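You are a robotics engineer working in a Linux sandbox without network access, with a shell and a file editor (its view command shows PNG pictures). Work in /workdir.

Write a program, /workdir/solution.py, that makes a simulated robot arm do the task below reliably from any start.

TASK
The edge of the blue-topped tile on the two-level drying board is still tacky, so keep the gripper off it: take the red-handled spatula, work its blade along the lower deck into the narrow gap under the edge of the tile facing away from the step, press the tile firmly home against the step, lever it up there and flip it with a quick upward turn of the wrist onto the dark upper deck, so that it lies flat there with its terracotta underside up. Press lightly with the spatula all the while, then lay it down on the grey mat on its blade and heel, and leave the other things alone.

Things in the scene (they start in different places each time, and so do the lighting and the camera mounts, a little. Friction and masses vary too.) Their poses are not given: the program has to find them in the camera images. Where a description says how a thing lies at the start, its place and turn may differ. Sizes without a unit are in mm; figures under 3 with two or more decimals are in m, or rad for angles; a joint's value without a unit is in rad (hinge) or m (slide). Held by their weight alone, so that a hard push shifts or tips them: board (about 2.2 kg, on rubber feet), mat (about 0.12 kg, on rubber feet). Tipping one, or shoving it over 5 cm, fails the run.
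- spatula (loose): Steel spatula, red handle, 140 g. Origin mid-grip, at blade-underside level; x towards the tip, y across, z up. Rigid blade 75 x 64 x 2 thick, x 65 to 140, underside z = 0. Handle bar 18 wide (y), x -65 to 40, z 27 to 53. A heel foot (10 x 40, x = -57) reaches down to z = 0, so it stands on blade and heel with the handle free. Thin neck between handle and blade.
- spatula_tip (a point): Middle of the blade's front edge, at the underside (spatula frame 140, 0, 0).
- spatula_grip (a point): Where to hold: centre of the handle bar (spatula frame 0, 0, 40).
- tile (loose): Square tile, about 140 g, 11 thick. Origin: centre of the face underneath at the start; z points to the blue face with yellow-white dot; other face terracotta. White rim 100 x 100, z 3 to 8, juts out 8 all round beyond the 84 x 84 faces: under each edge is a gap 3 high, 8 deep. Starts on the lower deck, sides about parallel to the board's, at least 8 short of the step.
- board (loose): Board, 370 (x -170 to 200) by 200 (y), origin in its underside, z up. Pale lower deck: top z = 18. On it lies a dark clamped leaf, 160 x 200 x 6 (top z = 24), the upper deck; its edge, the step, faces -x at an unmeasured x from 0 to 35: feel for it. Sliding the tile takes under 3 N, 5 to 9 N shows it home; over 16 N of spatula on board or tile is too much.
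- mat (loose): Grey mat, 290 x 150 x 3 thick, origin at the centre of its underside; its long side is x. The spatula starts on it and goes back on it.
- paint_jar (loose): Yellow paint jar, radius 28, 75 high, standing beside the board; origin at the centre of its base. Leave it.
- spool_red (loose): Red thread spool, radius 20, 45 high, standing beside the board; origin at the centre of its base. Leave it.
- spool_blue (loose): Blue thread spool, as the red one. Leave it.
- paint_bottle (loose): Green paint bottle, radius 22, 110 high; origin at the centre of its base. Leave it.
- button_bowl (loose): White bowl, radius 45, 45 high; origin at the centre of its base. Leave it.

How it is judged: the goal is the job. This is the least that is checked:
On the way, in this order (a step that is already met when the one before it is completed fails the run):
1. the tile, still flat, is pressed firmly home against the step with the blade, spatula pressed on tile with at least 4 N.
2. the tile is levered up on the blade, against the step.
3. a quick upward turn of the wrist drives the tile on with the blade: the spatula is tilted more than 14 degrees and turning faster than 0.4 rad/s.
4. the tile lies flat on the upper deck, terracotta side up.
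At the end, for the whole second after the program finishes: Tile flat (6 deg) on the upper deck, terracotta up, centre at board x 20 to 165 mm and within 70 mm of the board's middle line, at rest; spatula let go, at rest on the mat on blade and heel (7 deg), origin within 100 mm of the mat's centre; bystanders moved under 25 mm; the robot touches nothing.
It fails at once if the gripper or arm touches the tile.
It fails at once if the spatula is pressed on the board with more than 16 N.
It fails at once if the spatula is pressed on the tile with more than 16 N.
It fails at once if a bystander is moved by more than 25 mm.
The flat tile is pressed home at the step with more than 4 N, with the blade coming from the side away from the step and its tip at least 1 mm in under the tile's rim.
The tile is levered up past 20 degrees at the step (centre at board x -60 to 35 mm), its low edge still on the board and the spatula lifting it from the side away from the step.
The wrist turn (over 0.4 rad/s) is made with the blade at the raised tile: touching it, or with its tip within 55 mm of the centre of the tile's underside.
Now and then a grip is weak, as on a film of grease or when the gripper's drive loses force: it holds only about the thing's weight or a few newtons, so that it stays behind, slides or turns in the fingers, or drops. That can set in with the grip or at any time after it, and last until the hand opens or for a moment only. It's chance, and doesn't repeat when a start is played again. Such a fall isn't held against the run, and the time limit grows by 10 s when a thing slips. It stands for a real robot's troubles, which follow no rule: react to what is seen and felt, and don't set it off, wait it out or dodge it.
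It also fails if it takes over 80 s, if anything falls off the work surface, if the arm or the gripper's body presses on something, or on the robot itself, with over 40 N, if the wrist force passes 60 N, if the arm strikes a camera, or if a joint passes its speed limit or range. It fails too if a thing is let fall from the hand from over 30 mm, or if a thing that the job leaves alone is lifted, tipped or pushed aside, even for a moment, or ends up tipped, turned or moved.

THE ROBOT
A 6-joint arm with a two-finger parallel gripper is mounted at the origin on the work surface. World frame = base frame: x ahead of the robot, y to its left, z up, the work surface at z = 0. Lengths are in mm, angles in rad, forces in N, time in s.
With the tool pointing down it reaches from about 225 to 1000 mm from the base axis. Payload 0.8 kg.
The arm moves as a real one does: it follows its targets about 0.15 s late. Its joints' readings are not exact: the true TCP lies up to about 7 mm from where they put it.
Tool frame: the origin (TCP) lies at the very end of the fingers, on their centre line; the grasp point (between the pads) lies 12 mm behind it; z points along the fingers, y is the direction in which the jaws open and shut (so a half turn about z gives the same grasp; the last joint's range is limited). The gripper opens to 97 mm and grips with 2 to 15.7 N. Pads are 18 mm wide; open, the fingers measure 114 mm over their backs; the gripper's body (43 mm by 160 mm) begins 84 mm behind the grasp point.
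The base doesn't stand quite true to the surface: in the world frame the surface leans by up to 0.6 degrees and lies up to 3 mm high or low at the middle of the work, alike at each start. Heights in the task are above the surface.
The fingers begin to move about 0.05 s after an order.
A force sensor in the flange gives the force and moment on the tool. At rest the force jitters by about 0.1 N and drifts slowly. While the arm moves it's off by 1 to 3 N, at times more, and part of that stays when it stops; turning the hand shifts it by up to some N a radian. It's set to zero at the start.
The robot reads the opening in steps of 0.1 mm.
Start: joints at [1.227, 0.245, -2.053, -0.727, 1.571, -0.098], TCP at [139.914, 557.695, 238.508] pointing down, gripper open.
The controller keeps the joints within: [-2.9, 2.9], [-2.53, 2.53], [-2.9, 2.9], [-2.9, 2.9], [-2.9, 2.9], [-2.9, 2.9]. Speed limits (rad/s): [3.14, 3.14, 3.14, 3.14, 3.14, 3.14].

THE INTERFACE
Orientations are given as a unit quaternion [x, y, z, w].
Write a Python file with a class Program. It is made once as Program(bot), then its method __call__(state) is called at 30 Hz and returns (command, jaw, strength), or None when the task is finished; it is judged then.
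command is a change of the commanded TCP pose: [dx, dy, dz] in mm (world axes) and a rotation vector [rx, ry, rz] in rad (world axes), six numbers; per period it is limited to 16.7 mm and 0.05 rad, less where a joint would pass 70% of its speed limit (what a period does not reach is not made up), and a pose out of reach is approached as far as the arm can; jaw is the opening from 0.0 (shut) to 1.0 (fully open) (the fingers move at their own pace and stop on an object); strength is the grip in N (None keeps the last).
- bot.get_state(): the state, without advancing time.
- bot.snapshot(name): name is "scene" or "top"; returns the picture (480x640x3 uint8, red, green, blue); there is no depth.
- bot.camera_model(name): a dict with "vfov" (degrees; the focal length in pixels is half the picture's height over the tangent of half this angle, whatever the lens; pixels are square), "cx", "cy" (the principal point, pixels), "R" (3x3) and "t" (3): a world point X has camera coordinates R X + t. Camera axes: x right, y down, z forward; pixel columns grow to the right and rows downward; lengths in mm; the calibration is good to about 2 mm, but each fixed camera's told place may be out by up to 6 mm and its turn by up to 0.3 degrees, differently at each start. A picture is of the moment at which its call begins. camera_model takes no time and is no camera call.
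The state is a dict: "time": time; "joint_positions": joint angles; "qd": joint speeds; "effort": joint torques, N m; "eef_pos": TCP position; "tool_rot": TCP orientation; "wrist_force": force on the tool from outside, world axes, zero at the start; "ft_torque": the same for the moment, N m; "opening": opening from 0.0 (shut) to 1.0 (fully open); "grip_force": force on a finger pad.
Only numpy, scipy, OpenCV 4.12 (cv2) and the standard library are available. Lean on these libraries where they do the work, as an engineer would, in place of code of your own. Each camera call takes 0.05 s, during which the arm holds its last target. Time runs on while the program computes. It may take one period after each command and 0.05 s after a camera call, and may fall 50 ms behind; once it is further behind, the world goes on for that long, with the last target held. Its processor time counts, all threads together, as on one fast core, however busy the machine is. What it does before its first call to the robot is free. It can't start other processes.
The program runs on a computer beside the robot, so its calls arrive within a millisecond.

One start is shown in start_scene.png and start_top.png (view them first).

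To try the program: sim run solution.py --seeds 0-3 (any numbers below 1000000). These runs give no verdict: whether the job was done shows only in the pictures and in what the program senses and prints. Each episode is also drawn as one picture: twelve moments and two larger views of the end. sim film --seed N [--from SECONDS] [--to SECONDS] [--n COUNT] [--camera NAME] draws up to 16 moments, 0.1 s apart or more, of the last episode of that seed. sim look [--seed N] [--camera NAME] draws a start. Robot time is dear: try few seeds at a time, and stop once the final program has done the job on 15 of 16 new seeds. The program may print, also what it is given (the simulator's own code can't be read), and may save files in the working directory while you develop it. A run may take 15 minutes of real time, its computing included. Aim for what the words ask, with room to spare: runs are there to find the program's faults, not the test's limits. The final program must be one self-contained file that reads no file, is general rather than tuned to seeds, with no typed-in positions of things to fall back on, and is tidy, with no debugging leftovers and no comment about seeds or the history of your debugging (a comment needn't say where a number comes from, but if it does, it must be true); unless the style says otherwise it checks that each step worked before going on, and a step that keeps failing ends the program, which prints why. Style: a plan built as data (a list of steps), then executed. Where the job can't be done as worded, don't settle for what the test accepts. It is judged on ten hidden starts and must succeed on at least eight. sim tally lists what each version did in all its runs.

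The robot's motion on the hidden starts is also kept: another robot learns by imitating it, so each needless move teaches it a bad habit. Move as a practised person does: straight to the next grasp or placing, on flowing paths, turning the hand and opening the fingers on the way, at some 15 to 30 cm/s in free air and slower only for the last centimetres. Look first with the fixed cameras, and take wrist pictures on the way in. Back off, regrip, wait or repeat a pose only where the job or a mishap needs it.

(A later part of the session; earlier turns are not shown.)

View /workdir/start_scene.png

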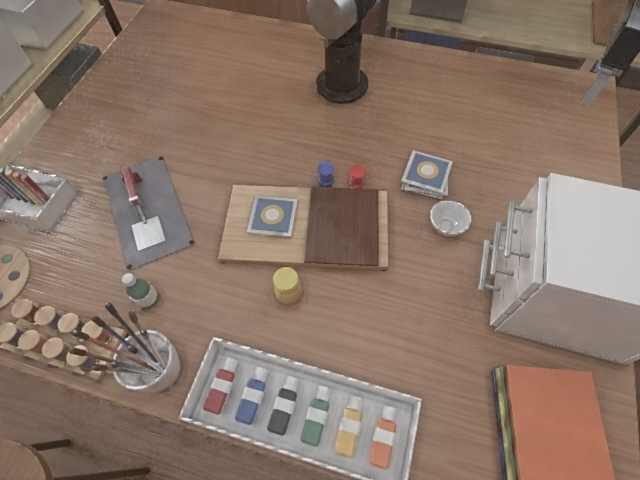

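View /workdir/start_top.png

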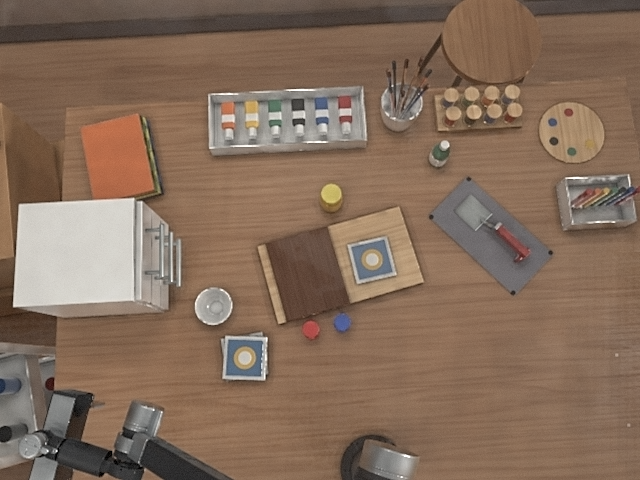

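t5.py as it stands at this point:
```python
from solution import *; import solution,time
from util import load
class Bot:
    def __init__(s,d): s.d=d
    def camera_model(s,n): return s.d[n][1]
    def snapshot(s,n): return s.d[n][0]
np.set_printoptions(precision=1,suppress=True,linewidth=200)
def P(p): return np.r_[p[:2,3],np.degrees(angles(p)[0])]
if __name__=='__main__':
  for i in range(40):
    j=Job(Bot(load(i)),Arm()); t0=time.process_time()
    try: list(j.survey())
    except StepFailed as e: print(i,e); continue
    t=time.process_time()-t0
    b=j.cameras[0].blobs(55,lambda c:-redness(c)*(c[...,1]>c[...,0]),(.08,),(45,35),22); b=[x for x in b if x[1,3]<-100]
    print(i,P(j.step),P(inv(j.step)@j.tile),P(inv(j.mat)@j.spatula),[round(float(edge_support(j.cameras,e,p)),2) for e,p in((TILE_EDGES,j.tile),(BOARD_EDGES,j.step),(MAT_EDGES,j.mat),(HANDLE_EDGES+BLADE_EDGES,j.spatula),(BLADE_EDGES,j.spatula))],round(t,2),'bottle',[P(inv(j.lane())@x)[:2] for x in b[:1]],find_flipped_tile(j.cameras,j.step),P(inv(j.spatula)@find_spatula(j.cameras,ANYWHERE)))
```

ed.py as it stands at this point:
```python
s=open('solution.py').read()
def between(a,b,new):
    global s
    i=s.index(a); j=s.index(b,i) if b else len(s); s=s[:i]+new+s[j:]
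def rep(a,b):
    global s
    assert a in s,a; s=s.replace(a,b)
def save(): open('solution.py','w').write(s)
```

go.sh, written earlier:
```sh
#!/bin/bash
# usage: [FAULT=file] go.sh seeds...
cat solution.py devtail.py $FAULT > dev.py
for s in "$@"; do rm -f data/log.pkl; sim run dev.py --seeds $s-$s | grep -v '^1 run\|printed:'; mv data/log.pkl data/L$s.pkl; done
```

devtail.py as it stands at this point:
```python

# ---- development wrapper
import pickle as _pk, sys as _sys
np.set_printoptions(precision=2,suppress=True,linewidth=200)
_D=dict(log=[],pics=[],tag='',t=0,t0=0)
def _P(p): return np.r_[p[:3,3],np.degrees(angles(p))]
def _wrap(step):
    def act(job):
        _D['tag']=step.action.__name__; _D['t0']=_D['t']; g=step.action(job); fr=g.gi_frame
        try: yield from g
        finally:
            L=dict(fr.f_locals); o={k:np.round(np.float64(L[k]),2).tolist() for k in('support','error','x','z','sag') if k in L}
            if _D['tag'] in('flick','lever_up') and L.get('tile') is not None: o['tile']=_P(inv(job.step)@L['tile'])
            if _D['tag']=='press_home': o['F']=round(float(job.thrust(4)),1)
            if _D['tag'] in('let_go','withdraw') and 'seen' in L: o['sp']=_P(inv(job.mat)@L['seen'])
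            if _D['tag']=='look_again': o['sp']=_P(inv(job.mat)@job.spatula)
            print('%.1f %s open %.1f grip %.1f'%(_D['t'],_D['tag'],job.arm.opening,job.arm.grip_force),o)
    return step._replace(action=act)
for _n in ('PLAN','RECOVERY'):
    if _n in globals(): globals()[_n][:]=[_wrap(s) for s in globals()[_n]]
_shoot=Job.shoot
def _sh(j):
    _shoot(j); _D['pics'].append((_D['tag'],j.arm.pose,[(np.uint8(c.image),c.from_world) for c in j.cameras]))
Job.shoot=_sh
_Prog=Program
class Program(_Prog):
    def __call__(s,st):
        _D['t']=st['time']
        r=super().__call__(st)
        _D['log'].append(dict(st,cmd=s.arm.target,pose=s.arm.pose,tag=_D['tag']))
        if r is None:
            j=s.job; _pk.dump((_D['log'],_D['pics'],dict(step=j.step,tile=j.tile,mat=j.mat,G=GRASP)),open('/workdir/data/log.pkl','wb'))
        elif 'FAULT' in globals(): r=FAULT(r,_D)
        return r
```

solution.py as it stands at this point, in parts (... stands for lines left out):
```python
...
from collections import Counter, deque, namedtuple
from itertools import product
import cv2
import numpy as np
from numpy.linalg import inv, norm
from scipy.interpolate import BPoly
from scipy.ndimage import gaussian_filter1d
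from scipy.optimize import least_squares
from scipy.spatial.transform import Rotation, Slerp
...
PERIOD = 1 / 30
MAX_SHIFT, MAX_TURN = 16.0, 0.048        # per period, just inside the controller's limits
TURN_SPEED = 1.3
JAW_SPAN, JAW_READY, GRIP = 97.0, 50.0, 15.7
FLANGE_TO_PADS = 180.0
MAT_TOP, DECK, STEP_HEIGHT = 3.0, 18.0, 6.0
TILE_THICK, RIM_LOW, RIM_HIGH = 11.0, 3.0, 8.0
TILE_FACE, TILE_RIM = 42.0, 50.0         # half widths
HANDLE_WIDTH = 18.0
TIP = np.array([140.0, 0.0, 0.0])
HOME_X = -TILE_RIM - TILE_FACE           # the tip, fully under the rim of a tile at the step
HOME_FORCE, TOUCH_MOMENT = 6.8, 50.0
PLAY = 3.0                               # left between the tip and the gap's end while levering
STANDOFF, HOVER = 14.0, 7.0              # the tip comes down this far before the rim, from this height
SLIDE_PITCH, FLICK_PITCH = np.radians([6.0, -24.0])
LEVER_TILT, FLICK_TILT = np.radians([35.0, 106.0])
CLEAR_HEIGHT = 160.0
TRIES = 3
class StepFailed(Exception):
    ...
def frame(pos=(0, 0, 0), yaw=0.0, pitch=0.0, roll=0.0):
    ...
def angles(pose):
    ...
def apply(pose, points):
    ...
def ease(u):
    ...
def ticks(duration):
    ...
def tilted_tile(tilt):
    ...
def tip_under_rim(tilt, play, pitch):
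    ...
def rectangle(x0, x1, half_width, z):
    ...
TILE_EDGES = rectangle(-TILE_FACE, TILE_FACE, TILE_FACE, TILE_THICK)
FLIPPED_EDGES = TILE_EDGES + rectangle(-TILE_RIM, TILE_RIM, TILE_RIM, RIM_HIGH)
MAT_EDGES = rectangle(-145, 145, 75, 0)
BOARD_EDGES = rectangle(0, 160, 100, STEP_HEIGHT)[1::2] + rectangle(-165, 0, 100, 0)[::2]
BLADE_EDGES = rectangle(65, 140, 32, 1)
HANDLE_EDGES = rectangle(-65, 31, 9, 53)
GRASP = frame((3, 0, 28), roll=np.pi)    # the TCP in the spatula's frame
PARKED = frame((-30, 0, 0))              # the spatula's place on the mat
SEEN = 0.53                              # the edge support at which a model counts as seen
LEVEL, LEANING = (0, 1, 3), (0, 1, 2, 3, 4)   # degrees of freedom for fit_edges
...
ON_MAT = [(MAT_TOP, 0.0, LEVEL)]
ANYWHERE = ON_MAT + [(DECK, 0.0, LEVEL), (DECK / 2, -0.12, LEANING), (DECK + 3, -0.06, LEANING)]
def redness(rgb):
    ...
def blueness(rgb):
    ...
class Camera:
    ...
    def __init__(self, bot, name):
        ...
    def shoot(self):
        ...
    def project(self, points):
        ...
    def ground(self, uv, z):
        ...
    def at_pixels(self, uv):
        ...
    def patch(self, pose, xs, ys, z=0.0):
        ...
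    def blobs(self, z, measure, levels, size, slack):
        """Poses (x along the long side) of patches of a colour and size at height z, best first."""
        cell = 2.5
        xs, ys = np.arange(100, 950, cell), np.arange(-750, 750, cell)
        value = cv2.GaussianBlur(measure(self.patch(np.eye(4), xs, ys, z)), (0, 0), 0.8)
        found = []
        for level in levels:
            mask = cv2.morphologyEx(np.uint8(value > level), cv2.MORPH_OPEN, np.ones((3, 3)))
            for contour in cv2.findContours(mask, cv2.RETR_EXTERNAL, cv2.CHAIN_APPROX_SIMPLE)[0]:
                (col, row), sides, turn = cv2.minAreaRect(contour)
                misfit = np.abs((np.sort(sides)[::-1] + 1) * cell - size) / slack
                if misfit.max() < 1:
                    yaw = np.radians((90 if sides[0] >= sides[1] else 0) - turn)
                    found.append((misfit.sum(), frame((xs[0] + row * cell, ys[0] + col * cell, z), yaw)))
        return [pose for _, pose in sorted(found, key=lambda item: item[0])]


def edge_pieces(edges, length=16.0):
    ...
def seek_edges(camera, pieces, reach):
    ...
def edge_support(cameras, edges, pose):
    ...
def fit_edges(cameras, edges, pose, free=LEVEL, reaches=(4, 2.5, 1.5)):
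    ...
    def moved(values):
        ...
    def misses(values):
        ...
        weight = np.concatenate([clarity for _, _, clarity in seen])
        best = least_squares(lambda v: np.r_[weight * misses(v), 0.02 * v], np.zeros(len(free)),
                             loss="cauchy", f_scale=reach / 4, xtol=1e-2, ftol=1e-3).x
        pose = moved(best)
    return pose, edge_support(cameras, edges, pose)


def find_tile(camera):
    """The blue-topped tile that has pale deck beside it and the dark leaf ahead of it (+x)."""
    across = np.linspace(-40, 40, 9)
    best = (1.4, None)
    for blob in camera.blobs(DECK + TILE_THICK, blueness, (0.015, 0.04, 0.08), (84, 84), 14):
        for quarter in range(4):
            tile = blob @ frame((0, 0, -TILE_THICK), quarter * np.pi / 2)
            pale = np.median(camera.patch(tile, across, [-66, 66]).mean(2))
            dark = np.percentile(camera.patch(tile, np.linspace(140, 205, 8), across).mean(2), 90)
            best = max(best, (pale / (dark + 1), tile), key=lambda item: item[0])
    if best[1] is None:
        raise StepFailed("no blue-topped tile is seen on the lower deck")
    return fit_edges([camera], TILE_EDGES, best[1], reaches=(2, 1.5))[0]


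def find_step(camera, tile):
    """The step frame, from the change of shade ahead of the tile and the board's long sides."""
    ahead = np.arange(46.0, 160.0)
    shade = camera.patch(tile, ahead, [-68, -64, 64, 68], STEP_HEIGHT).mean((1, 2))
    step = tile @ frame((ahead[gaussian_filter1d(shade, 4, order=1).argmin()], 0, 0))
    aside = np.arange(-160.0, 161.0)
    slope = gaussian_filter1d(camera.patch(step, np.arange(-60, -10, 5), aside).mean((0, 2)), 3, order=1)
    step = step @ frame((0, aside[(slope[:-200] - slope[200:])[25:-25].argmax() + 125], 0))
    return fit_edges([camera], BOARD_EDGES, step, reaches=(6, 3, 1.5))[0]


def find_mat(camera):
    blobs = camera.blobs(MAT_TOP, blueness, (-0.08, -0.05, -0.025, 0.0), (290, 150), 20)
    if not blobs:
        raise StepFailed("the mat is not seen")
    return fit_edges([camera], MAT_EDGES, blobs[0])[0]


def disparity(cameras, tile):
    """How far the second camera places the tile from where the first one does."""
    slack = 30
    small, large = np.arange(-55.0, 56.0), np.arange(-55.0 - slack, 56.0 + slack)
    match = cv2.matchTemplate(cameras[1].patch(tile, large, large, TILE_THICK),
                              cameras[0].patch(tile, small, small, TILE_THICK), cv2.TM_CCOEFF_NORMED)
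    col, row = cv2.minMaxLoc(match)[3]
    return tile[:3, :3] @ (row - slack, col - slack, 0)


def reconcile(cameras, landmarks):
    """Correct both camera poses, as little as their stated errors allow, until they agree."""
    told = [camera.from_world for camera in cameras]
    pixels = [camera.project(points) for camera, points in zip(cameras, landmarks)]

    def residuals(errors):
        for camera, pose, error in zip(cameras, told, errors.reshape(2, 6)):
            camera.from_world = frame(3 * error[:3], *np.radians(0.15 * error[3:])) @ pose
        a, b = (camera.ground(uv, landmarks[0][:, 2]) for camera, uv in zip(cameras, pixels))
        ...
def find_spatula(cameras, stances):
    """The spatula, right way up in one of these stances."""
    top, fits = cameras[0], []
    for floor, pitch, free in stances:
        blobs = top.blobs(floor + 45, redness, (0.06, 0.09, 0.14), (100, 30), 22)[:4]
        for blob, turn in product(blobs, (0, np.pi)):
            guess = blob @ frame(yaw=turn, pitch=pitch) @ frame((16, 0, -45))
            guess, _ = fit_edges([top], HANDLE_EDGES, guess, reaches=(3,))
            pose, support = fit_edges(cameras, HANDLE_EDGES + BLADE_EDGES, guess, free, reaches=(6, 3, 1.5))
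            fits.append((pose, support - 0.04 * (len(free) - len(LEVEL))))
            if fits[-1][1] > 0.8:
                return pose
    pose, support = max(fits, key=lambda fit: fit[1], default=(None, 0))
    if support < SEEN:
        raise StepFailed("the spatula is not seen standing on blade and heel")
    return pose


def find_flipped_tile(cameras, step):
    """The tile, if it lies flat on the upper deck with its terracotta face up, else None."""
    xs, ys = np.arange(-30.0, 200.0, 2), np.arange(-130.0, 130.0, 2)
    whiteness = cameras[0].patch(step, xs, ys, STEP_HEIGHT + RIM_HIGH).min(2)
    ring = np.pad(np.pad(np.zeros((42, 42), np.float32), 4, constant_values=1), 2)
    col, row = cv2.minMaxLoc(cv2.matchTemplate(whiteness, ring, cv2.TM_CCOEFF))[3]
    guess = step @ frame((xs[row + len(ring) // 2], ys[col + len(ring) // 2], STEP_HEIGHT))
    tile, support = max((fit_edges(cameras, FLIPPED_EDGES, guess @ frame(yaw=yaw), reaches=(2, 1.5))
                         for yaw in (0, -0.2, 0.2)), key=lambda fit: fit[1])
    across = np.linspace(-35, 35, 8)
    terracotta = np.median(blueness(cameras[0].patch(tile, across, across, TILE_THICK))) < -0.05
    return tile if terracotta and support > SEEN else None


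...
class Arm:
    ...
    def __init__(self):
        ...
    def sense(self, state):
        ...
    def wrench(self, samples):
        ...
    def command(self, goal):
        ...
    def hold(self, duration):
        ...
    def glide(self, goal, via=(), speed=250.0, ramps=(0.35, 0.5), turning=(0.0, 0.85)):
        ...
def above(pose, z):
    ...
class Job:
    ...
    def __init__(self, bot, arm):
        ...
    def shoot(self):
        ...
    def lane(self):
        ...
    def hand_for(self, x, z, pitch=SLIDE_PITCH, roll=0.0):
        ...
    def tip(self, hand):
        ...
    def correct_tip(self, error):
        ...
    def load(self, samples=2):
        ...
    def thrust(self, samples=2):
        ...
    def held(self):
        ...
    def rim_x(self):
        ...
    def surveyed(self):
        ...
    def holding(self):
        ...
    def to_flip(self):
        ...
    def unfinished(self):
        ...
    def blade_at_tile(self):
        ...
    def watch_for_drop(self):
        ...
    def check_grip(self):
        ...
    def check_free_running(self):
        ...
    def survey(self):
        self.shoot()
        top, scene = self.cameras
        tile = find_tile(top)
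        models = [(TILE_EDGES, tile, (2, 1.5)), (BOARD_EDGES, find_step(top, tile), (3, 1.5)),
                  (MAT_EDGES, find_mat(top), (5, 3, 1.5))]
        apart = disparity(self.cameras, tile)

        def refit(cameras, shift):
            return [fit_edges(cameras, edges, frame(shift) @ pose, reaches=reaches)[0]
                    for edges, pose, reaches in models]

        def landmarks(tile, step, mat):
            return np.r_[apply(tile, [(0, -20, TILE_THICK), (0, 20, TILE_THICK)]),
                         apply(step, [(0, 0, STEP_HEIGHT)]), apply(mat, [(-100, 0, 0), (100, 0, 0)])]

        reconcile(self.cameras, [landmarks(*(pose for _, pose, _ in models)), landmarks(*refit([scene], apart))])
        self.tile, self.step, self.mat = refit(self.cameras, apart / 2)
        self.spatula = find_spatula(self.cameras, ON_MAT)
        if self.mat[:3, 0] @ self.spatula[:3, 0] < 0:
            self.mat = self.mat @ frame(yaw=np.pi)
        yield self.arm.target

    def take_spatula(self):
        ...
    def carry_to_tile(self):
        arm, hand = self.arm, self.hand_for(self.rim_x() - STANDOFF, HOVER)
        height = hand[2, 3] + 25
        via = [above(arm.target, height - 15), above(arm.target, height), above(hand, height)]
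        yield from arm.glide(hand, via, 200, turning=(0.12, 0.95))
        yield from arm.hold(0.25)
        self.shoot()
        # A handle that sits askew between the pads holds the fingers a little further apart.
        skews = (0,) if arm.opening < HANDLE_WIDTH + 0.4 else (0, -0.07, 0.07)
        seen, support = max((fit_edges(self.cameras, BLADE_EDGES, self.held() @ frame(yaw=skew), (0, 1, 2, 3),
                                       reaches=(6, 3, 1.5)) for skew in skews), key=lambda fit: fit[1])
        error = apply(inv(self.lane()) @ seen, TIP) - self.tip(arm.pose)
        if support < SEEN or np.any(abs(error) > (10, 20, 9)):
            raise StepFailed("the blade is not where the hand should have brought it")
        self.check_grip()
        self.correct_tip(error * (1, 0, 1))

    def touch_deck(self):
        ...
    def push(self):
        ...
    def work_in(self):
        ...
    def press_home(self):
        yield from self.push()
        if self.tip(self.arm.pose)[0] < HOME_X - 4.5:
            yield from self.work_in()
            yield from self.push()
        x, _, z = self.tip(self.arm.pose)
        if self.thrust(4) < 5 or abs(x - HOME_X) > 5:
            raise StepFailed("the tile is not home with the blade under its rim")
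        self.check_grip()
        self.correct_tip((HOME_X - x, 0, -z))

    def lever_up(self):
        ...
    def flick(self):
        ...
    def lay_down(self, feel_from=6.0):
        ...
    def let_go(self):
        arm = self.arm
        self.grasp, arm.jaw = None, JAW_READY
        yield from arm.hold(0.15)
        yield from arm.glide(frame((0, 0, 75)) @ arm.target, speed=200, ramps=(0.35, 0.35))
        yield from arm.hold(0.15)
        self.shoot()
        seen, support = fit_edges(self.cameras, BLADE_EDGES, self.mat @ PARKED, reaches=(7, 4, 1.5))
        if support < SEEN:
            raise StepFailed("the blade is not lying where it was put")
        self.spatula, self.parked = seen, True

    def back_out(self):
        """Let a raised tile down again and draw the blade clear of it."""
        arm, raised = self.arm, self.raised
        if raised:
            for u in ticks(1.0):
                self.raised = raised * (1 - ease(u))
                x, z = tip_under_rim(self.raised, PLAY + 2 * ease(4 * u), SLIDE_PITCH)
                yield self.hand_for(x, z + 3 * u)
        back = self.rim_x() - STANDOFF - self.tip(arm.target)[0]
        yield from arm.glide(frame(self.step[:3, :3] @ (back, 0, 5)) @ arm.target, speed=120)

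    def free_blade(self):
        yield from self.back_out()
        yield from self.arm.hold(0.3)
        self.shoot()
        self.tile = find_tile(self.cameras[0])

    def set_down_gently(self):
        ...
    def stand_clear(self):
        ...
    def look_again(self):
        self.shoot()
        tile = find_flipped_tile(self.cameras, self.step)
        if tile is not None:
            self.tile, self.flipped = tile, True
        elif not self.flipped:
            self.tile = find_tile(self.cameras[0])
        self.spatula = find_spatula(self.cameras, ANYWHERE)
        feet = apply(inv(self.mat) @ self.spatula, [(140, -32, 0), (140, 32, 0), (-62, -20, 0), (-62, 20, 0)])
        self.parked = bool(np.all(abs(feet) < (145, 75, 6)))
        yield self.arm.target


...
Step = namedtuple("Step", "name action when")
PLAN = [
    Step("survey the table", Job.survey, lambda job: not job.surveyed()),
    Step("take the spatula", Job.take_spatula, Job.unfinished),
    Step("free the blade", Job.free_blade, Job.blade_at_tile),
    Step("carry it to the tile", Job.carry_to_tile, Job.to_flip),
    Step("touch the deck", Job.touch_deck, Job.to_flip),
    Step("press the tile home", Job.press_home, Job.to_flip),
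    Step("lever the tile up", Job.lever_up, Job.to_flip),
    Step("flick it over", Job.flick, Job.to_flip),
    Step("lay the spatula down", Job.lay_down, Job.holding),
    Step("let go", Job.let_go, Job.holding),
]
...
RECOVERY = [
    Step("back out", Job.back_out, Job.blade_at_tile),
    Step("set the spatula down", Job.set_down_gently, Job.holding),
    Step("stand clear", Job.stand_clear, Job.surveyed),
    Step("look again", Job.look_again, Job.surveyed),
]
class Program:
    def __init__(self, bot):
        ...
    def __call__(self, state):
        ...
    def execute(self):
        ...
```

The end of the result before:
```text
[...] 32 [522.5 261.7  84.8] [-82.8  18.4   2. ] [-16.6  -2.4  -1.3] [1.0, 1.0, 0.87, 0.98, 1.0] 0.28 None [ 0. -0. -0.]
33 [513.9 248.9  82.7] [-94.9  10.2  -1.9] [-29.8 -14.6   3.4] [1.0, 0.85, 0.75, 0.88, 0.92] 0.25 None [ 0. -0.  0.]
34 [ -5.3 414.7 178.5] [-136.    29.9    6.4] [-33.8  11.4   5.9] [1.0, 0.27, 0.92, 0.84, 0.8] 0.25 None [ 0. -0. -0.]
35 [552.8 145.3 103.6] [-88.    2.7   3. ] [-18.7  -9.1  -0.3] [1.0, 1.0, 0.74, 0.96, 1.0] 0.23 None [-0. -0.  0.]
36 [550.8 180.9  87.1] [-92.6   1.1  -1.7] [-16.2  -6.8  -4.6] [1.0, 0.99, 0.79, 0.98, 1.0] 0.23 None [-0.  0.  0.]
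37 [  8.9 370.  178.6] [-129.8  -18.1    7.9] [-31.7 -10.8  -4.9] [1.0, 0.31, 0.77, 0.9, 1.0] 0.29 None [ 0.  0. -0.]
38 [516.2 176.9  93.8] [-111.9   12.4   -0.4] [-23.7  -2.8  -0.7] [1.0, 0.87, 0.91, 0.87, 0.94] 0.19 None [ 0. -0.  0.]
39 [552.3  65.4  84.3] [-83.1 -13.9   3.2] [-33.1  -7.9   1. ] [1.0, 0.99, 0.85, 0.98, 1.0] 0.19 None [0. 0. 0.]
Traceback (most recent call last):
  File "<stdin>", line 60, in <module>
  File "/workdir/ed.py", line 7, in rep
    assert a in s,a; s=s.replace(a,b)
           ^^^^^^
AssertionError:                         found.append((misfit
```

```bash
cd /workdir; python3 - <<'E' && OMP_NUM_THREADS=1 python3 t5.py | sed 's/bottle.*\] None/None/' | cut -d']' -f3-
from ed import *
between('def find_tile(camera)','def find_step(','')
rep('''"""The step frame, from the change of shade ahead of the tile and the board's long sides."""''','''"""Fit the step frame to the change of shade ahead of a tile and to the board's long sides."""''')
rep('''BOARD_EDGES, step, reaches=(6, 3, 1.5))[0]
''','''BOARD_EDGES, step, reaches=(6, 3, 1.5))


def blue_tiles(camera):
    """Rough poses of all blue-topped tiles, each in its four quarter turns."""
    blobs = camera.blobs(DECK + TILE_THICK, blueness, (0.015, 0.04, 0.08), (84, 84), 14)
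    return [blob @ frame((0, 0, -TILE_THICK), quarter * np.pi / 2) for blob in blobs for quarter in range(4)]


def find_board(camera):
    """The step frame, sought ahead of each tile that has pale deck beside it and something dark ahead."""
    across, fits = np.linspace(-40, 40, 9), []
    for tile in blue_tiles(camera):
        pale = np.median(camera.patch(tile, across, [-66, 66]))
        dark = np.median(camera.patch(tile, np.linspace(140, 205, 8), across))
        if pale > 1.25 * dark:
            fits.append(find_step(camera, tile))
    return best_fit(fits, "the board with a blue-topped tile on it")


def find_tile(camera, step):
    """The tile lying blue side up on the lower deck, x towards the step."""
    fits = []
    for tile in blue_tiles(camera):
        place = inv(step) @ tile
        if -170 < place[0, 3] < -40 and abs(place[1, 3]) < 70 and place[0, 0] > 0.7:
            fits.append(fit_edges([camera], TILE_EDGES, tile, reaches=(2, 1.5)))
    return best_fit(fits, "the tile on the lower deck")
''')
rep('def find_step(','''def best_fit(fits, what, least=SEEN):
    pose, support = max(fits, key=lambda fit: fit[1], default=(None, 0))
    if support < least:
        raise StepFailed(f"{what} is not seen")
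    return pose


def find_step(''')
between("    blobs = camera.blobs(MAT_TOP","def disparity",'''    blobs = camera.blobs(MAT_TOP, blueness, (-0.08, -0.05, -0.025, 0.0), (290, 150), 20)
    return best_fit([fit_edges([camera], MAT_EDGES, blob) for blob in blobs[:2]], "the mat", least=0.3)


''')
between('''    pose, support = max(fits, key=lambda fit: fit[1], default=(None, 0))
    if support < SEEN:
        raise StepFailed("the spatula''','def find_flipped','''    return best_fit(fits, "the spatula standing on blade and heel")


''')
rep("for blob, turn in product(blobs, (0, np.pi)):","for (blob, skew), turn in product(tries, (0, np.pi)):")
rep("frame(yaw=turn, pitch=pitch)","frame(yaw=turn + skew, pitch=pitch)")
rep("22)[:4]","22)[:4]\n        tries = [*product(blobs, [0.0]), *product(blobs[:1], (-0.08, 0.08))]")
rep("fit_edges([top], HANDLE_EDGES, guess, reaches=(3,))","fit_edges([top], HANDLE_EDGES, guess, (0, 1), reaches=(3,))")
rep('''                    found.append((misfit''','''                    if size[0] > 2 * size[1]:   # for a slim shape the moments give a truer axis
                        m = cv2.moments(contour)
                        col, row = m["m10"] / m["m00"], m["m01"] / m["m00"]
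                        yaw = np.arctan2(2 * m["mu11"], m["mu02"] - m["mu20"]) / 2
                    found.append((misfit''')
rep("frame((16, 0, -45))","frame((19, 0, -45))")
between("    terracotta = np.median","\n\n\n",'''    face = np.median(cameras[0].patch(tile, across, across, TILE_THICK), axis=(0, 1))
    rim = np.median(cameras[0].patch(tile, across, [-46, 46], RIM_HIGH), axis=(0, 1))
    return tile if support > SEEN and blueness(face) < blueness(rim) - 0.05 and rim[2] > 1.3 * face[2] else None''')
rep('''        tile = find_tile(top)
        models = [(TILE_EDGES, tile, (2, 1.5)), (BOARD_EDGES, find_step(top, tile), (3, 1.5)),''','''        step = find_board(top)
        tile = find_tile(top, step)
        models = [(TILE_EDGES, tile, (2, 1.5)), (BOARD_EDGES, step, (3, 1.5)),''')
rep("find_tile(self.cameras[0])","find_tile(self.cameras[0], self.step)")
between("        seen, support = max((fit_edges(self.cameras, BLADE","        self.check_grip()",'''        fits = [fit_edges(self.cameras, BLADE_EDGES, self.held() @ frame(yaw=skew), (0, 1, 2, 3), (6, 3, 1.5))
                for skew in skews]
        error = apply(inv(self.lane()) @ best_fit(fits, "the blade in front of the tile"), TIP) - self.tip(arm.pose)
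        if np.any(abs(error) > (10, 20, 9)):
            raise StepFailed("the spatula has shifted in the fingers")
''')
between("        seen, support = fit_edges(self.cameras, BLADE_EDGES, self.mat","\n    def back_out",'''        fits = [fit_edges(self.cameras, BLADE_EDGES, self.mat @ PARKED @ frame((0, y, 0)), reaches=(6, 3, 1.5))
                for y in (-6, 6)]
        self.spatula, self.parked = best_fit(fits, "the blade lying flat where it was put"), True
''')
save()
d=open('devtail.py').read()
d=d.replace("            if _D['tag'] in('let_go','withdraw') and 'seen' in L: o['sp']=_P(inv(job.mat)@L['seen'])\n","            if 'fits' in L: o['sup']=round(float(max(f[1] for f in L['fits'])),2)\n").replace("_D['tag']=='look_again'","_D['tag'] in('let_go','look_again')")
open('devtail.py','w').write(d)
E
```

```text
 [-39.7   7.2   4.7] [1.0, 1.0, 0.78, 0.93, 0.95] 0.27 None [-0.  0.  0.]
 [-20.   -6.8  -4.6] [1.0, 1.0, 0.75, 0.91, 0.92] 0.27 None [ 0.  0. -0.]
 [-23.7  -1.7   6.7] [1.0, 1.0, 0.76, 0.9, 0.97] 0.29 None [-0.  0.  0.]
 [-26.5   7.3  -3.3] [1.0, 1.0, 0.91, 0.91, 0.9] 0.24 None [-0.  0. -0.]
 [-15.6   3.1  -3.4] [1.0, 1.0, 0.77, 0.96, 1.0] 0.23 None [ 0.  0. -0.]
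 [-38.2 -10.3  -4.6] [1.0, 1.0, 0.91, 0.88, 0.91] 0.27 None [0. 0. 0.]
 [-13.7  12.5  -6.5] [1.0, 0.77, 0.91, 0.66, 0.62] 0.34 None [-2.   0.6  0.3]
 [-28.    0.1   6.9] [1.0, 0.99, 0.86, 0.9, 0.9] 0.22 None [-0.  0.  0.]
 [-35.6   9.1  -3.3] [1.0, 1.0, 0.92, 0.99, 0.99] 0.26 None [ 0.  0. -0.]
 [-19.2   6.8  -3.8] [1.0, 0.98, 0.9, 0.91, 0.92] 0.17 None [ 0.  0. -0.]
 [-14.4   9.4   3.8] [1.0, 1.0, 0.81, 0.91, 0.98] 0.21 None [-0.  0. -0.]
 [-33.4 -11.1   2.1] [1.0, 1.0, 0.85, 0.95, 1.0] 0.2 None [0. 0. 0.]
 [-36.7  -1.2  -0.9] [1.0, 1.0, 0.85, 0.92, 0.94] 0.22 None [0. 0. 0.]
 [-32.4   9.8   3.5] [1.0, 0.97, 0.81, 0.9, 1.0] 0.21 None [0. 0. 0.]
 [-22.5  -3.4   2.6] [1.0, 1.0, 0.91, 0.88, 0.99] 0.27 None [ 0. -0.  0.]
 [-19.1 -13.5  -1.4] [1.0, 0.99, 0.82, 0.97, 1.0] 0.24 None [ 0.  0. -0.]
 [-22.4  13.7   2.9] [0.98, 0.94, 0.86, 0.84, 0.92] 0.33 None [-0.  0.  0.]
 [-19.3  -2.9  -0.5] [1.0, 0.99, 0.86, 0.96, 0.94] 0.25 None [ 0.  0. -0.]
 [-20.7  13.    3.3] [1.0, 0.82, 0.84, 0.89, 0.94] 0.24 None [-0.  0. -0.]
 [-23.7   6.8  -0.8] [1.0, 1.0, 0.84, 0.98, 1.0] 0.22 None [0. 0. 0.]
 [-37.2 -13.4   4.5] [1.0, 0.99, 0.77, 0.99, 1.0] 0.3 None [0. 0. 0.]
 [-33.1  10.8  -3.7] [1.0, 0.99, 0.92, 0.83, 0.96] 0.24 None [0. 0. 0.]
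 [-22.1  10.4  -2.6] [1.0, 0.94, 0.75, 0.88, 0.88] 0.29 None [-0.  0.  0.]
 [-28.3  -4.9   0.7] [1.0, 0.83, 0.8, 0.96, 1.0] 0.29 None [ 0.  0. -0.]
 [-38.2   9.2  -6.5] [1.0, 0.98, 0.89, 0.87, 1.0] 0.24 None [ 0.  0. -0.]
 [-29.   10.6   0.4] [1.0, 1.0, 0.9, 0.96, 0.96] 0.25 None [ 0.  0. -0.]
 [-26.4  -9.1   1.5] [1.0, 0.99, 0.79, 0.94, 1.0] 0.22 None [-0.  0. -0.]
 [-18.   -5.7   3.3] [1.0, 0.82, 0.95, 0.85, 0.85] 0.22 None [ 0. -0.  0.]
 [-21.7   6.5   2.9] [1.0, 0.97, 0.77, 0.87, 0.93] 0.26 None [-0.  0.  0.]
 [-18.3   4.2   4.5] [1.0, 1.0, 0.89, 0.98, 1.0] 0.26 None [-0.  0. -0.]
 [-30.2  -0.6   1.4] [1.0, 0.98, 0.9, 0.84, 0.95] 0.22 None [0. 0. 0.]
 [-40.2  -2.2  -1. ] [1.0, 0.97, 0.92, 0.92, 1.0] 0.2 None [-0.  0. -0.]
 [-16.7  -2.4  -1.5] [1.0, 1.0, 0.87, 0.98, 1.0] 0.21 None [-0.  0.  0.]
 [-29.7 -14.6   3.4] [1.0, 0.85, 0.73, 0.88, 0.92] 0.19 None [-0.  0. -0.]
 [-34.   11.1   6. ] [1.0, 0.92, 0.93, 0.85, 0.84] 0.22 None [ 0.  0. -0.]
 [-18.6  -9.   -0.4] [1.0, 1.0, 0.74, 0.96, 1.0] 0.2 None [-0. -0. -0.]
 [-16.2  -6.8  -4.6] [1.0, 0.99, 0.78, 0.98, 1.0] 0.23 None [0. 0. 0.]
 [-31.6 -10.8  -4.8] [1.0, 0.97, 0.77, 0.9, 1.0] 0.34 None [-0. -0. -0.]
 [-23.8  -3.1  -0.6] [1.0, 0.89, 0.92, 0.84, 0.92] 0.22 None [-0.  0.  0.]
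 [-33.1  -8.2   1.3] [1.0, 0.99, 0.84, 0.98, 1.0] 0.22 None [0. 0. 0.]
```

```bash
cd /workdir; cat > fault.sh <<'E'
#!/bin/bash
# fault.sh seed kind tag delay
cat > f.py <<F
_K,_TAG,_DEL='$2','$3',$4
def FAULT(r,D):
    c,j,g=r
    if 'on' not in D and D['tag']==_TAG and D['t']-D['t0']>=_DEL: D['on']=D['t']; print('INJECT',_K,round(D['t'],1))
    if 'on' in D and not D.get('off'):
        if _K=='drop':
            if D['t']-D['on']<.4: j=.35
            else: D['off']=1
        elif j>.3: D['off']=1
        else: g=2.0
    return c,j,g
Job.check_grip=lambda s:None
F
FAULT=f.py ./go.sh $1
E
chmod +x fault.sh; ./go.sh 6 30; ./fault.sh 34 weak lever_up 0.7;  ./fault.sh 26 drop carry_to_tile 0.9
```

```text
seed 6: stopped at 100.01 s: out of time (100.01 s, 2.96 s of it while the program computed)
  peaks (forces smoothed over 0.04 s; joint_speed as a share of its limit): {'wrist_N': 38.27, 'joint_speed': 0.51}
    0.5 survey open 97.0 grip 0.0 {}
    4.9 take_spatula open 18.0 grip 15.6 {}
    8.0 free_blade open 22.8 grip 15.0 {}
    12.0 carry_to_tile open 18.0 grip 15.7 {'error': [-3.87, -2.65, -2.75], 'sup': 0.99}
    12.6 touch_deck open 18.0 grip 15.8 {'x': -216.51, 'z': -2.6}
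    15.7 press_home open 18.0 grip 15.7 {'x': -213.86, 'z': 1.15, 'F': 8.7}
    'press the tile home' failed: the tile is not home with the blade under its rim
    21.3 set_down_gently open 18.0 grip 15.7 {}
    23.1 stand_clear open 50.0 grip 0.0 {}
    23.6 look_again open 50.0 grip 0.0 {'sp': array([-28.42,  -0.02,   0.  ,  -1.17,   0.  ,   0.  ])}
    25.6 take_spatula open 18.2 grip 15.5 {}
    29.1 free_blade open 24.3 grip 17.3 {}
    33.3 carry_to_tile open 18.0 grip 15.7 {'sup': 0.32}
    'carry it to the tile' failed: the blade in front of the tile is not seen
    38.6 set_down_gently open 18.0 grip 15.7 {}
    40.3 stand_clear open 50.0 grip 0.0 {}
    40.9 look_again open 50.0 grip 0.0 {'sp': array([13.28, -0.01,  0.  , -0.65,  0.  ,  0.  ])}
    43.0 take_spatula open 18.0 grip 15.6 {}
    46.4 free_blade open 23.4 grip 17.2 {}
    50.5 carry_to_tile open 18.0 grip 15.7 {'error': [-8.81, -1.65, 0.95], 'sup': 0.94}
    52.1 touch_deck open 18.0 grip 15.7 {'x': -233.6, 'z': -11.23}
    'touch the deck' failed: the deck was not felt under the blade
    57.9 set_down_gently open 18.0 grip 15.7 {}
    59.7 stand_clear open 50.0 grip 0.0 {}
    60.6 look_again open 50.0 grip 0.0 {'sp': array([-21.74,   2.05,   0.  ,  -1.01,   0.  ,   0.  ])}
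    62.6 take_spatula open 18.0 grip 15.5 {}
    66.2 free_blade open 27.2 grip 16.9 {}
    70.3 carry_to_tile open 18.0 grip 15.7 {'sup': 0.46}
    'carry it to the tile' failed: the blade in front of the tile is not seen
    75.4 set_down_gently open 18.0 grip 15.7 {}
    77.1 stand_clear open 50.0 grip 0.0 {}
    77.3 look_again open 50.0 grip 0.0 {'sp': array([13.21,  0.28,  0.  , -0.99,  0.  ,  0.  ])}
    79.4 take_spatula open 18.0 grip 15.5 {}
    82.8 free_blade open 24.7 grip 16.7 {}
    86.9 carry_to_tile open 18.0 grip 15.7 {'error': [-8.01, -2.94, 0.59], 'sup': 0.97}
    88.5 touch_deck open 18.0 grip 15.7 {'x': -233.66, 'z': -11.06}
    'touch the deck' failed: the deck was not felt under the blade
    94.3 set_down_gently open 18.0 grip 15.7 {}
    96.1 stand_clear open 50.0 grip 0.0 {}
    96.9 look_again open 50.0 grip 0.0 {'sp': array([-23.47,   7.37,  15.  ,  -2.95,   0.  ,   0.  ])}
    98.9 take_spatula open 18.3 grip 15.1 {}
    100.0 free_blade open 18.2 grip 15.3 {}
seed 6 drawn, picture: /workdir/pics/film_47_6.png
seed 30: ran (43.74 s, 0.21 s of it while the program computed)
  peaks (forces smoothed over 0.04 s; joint_speed as a share of its limit): {'wrist_N': 18.78, 'joint_speed': 0.32}
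    0.3 survey open 97.0 grip 0.0 {}
    4.9 take_spatula open 18.0 grip 15.6 {}
    6.7 carry_to_tile open 18.0 grip 15.7 {'error': [0.17, 1.13, 2.78], 'sup': 0.97}
    8.3 touch_deck open 18.0 grip 15.7 {'x': -151.75, 'z': -11.2}
    'touch the deck' failed: the deck was not felt under the blade
    11.4 set_down_gently open 18.0 grip 15.7 {}
    13.2 stand_clear open 50.0 grip 0.0 {}
    13.3 look_again open 50.0 grip 0.0 {'sp': array([-29.79,   2.93,   0.  ,  -0.28,   0.  ,   0.  ])}
    15.3 take_spatula open 18.0 grip 15.6 {}
    17.1 carry_to_tile open 18.0 grip 15.6 {'error': [0.01, 2.11, 2.55], 'sup': 0.96}
    18.4 touch_deck open 18.0 grip 15.7 {'x': -151.9, 'z': -7.28}
    23.5 press_home open 18.0 grip 15.7 {'x': -98.35, 'z': -14.62, 'F': 14.6}
    'press the tile home' failed: the tile is not home with the blade under its rim
    24.4 back_out open 18.0 grip 15.7 {}
    26.9 set_down_gently open 18.0 grip 15.7 {}
    28.6 stand_clear open 50.0 grip 0.0 {}
    28.7 look_again open 50.0 grip 0.0 {'sp': array([-27.84,   2.03,   0.  ,   0.24,   0.  ,   0.  ])}
    30.7 take_spatula open 18.0 grip 15.6 {}
    32.7 carry_to_tile open 18.0 grip 15.6 {'error': [-0.28, 2.48, 3.29], 'sup': 0.89}
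    33.6 touch_deck open 18.0 grip 15.6 {'x': -114.42, 'z': -2.88}
    35.8 press_home open 18.0 grip 15.7 {'x': -93.38, 'z': -3.11, 'F': 7.0}
    37.2 lever_up open 18.0 grip 15.7 {'support': 0.98, 'tile': array([-45.68,  -6.52,  24.28,  -0.24,  34.59,  -0.13])}
    38.5 flick open 18.0 grip 15.7 {'x': 20.81, 'z': 92.06, 'tile': array([50.05, -7.27,  6.  ,  1.92,  0.  ,  0.  ])}
    41.3 lay_down open 18.0 grip 15.7 {}
    42.3 let_go open 50.0 grip 0.0 {'sup': 0.9, 'sp': array([-30.21,   1.04,   0.  ,   0.44,   0.  ,   0.  ])}
seed 30 drawn, picture: /workdir/pics/film_48_30.png
seed 34: ran (33.97 s, 0.3 s of it while the program computed)
  peaks (forces smoothed over 0.04 s; joint_speed as a share of its limit): {'wrist_N': 9.18, 'joint_speed': 0.31}
    0.3 survey open 97.0 grip 0.0 {}
    4.7 take_spatula open 18.0 grip 15.6 {}
    6.3 carry_to_tile open 18.0 grip 15.6 {'error': [-2.32, -2.66, 0.13], 'sup': 0.9}
    7.3 touch_deck open 18.0 grip 15.6 {'x': -146.21, 'z': -4.46}
    10.0 press_home open 18.0 grip 15.7 {'x': -95.15, 'z': -6.59, 'F': 7.3}
    INJECT weak 10.7
    11.4 lever_up open 18.0 grip 2.0 {'support': 0.72, 'tile': array([-41.82,  16.11,  15.47,  -2.97,  33.  ,  -1.77])}
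    13.1 flick open 18.0 grip 2.0 {'x': 20.81, 'z': 92.06}
    'flick it over' failed: the tile is not lying terracotta side up on the upper deck
    15.0 back_out open 18.0 grip 2.0 {}
    17.6 set_down_gently open 18.2 grip 2.0 {}
    19.3 stand_clear open 50.0 grip 0.0 {}
    19.6 look_again open 50.0 grip 0.0 {'sp': array([-28.41,  -3.07,   0.  ,  -0.11,   0.  ,   0.  ])}
    21.5 take_spatula open 18.0 grip 15.6 {}
    23.3 carry_to_tile open 18.0 grip 15.6 {'error': [-2.59, -1.27, 3.27], 'sup': 0.82}
    24.2 touch_deck open 18.0 grip 15.7 {'x': -117.06, 'z': -2.52}
    26.3 press_home open 18.0 grip 15.7 {'x': -94.59, 'z': -2.37, 'F': 7.4}
    27.7 lever_up open 18.0 grip 15.7 {'support': 1.0, 'tile': array([-46.31,  14.74,  25.23,   0.17,  35.98,   0.1 ])}
    29.0 flick open 18.0 grip 15.7 {'x': 20.81, 'z': 92.06, 'tile': array([50.72, 14.05,  6.  , -0.09,  0.  ,  0.  ])}
    31.6 lay_down open 18.0 grip 15.7 {}
    32.6 let_go open 50.0 grip 0.0 {'sup': 0.82, 'sp': array([-30.29,  -4.3 ,   0.  ,   0.95,   0.  ,   0.  ])}
seed 34 drawn, picture: /workdir/pics/film_49_34.png
seed 26: ran (23.45 s, 0.38 s of it while the program computed)
  peaks (forces smoothed over 0.04 s; joint_speed as a share of its limit): {'wrist_N': 6.54, 'joint_speed': 0.3}
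    0.2 survey open 97.0 grip 0.0 {}
    5.0 take_spatula open 18.2 grip 15.4 {}
    INJECT drop 5.9
    6.6 carry_to_tile open 8.2 grip 0.0 {}
    'carry it to the tile' failed: the spatula slipped out of the fingers
    8.2 stand_clear open 50.0 grip 0.0 {}
    8.7 look_again open 50.0 grip 0.0 {'sp': array([ 79.32, -85.64,   1.26,  38.3 ,  -7.45,  -0.5 ])}
    10.5 take_spatula open 18.0 grip 15.7 {}
    11.7 carry_to_tile open 18.0 grip 15.7 {'error': [0.62, 1.02, 2.44], 'sup': 0.92}
    12.5 touch_deck open 18.0 grip 15.7 {'x': -159.69, 'z': -2.57}
    15.7 press_home open 18.0 grip 15.7 {'x': -94.66, 'z': -4.28, 'F': 6.8}
    17.2 lever_up open 18.0 grip 15.7 {'support': 1.0, 'tile': array([-47.  ,   4.39,  24.33,  -0.55,  32.33,  -0.28])}
    18.5 flick open 18.0 grip 15.7 {'x': 20.81, 'z': 92.06, 'tile': array([51.23,  3.64,  6.  , -1.55,  0.  ,  0.  ])}
    21.1 lay_down open 18.0 grip 15.7 {}
    22.1 let_go open 50.0 grip 0.0 {'sup': 1.0, 'sp': array([-30.02,   4.88,   0.  ,  -0.3 ,   0.  ,   0.  ])}
seed 26 drawn, picture: /workdir/pics/film_50_26.png
mv: cannot stat 'data/log.pkl': No such file or directory
```

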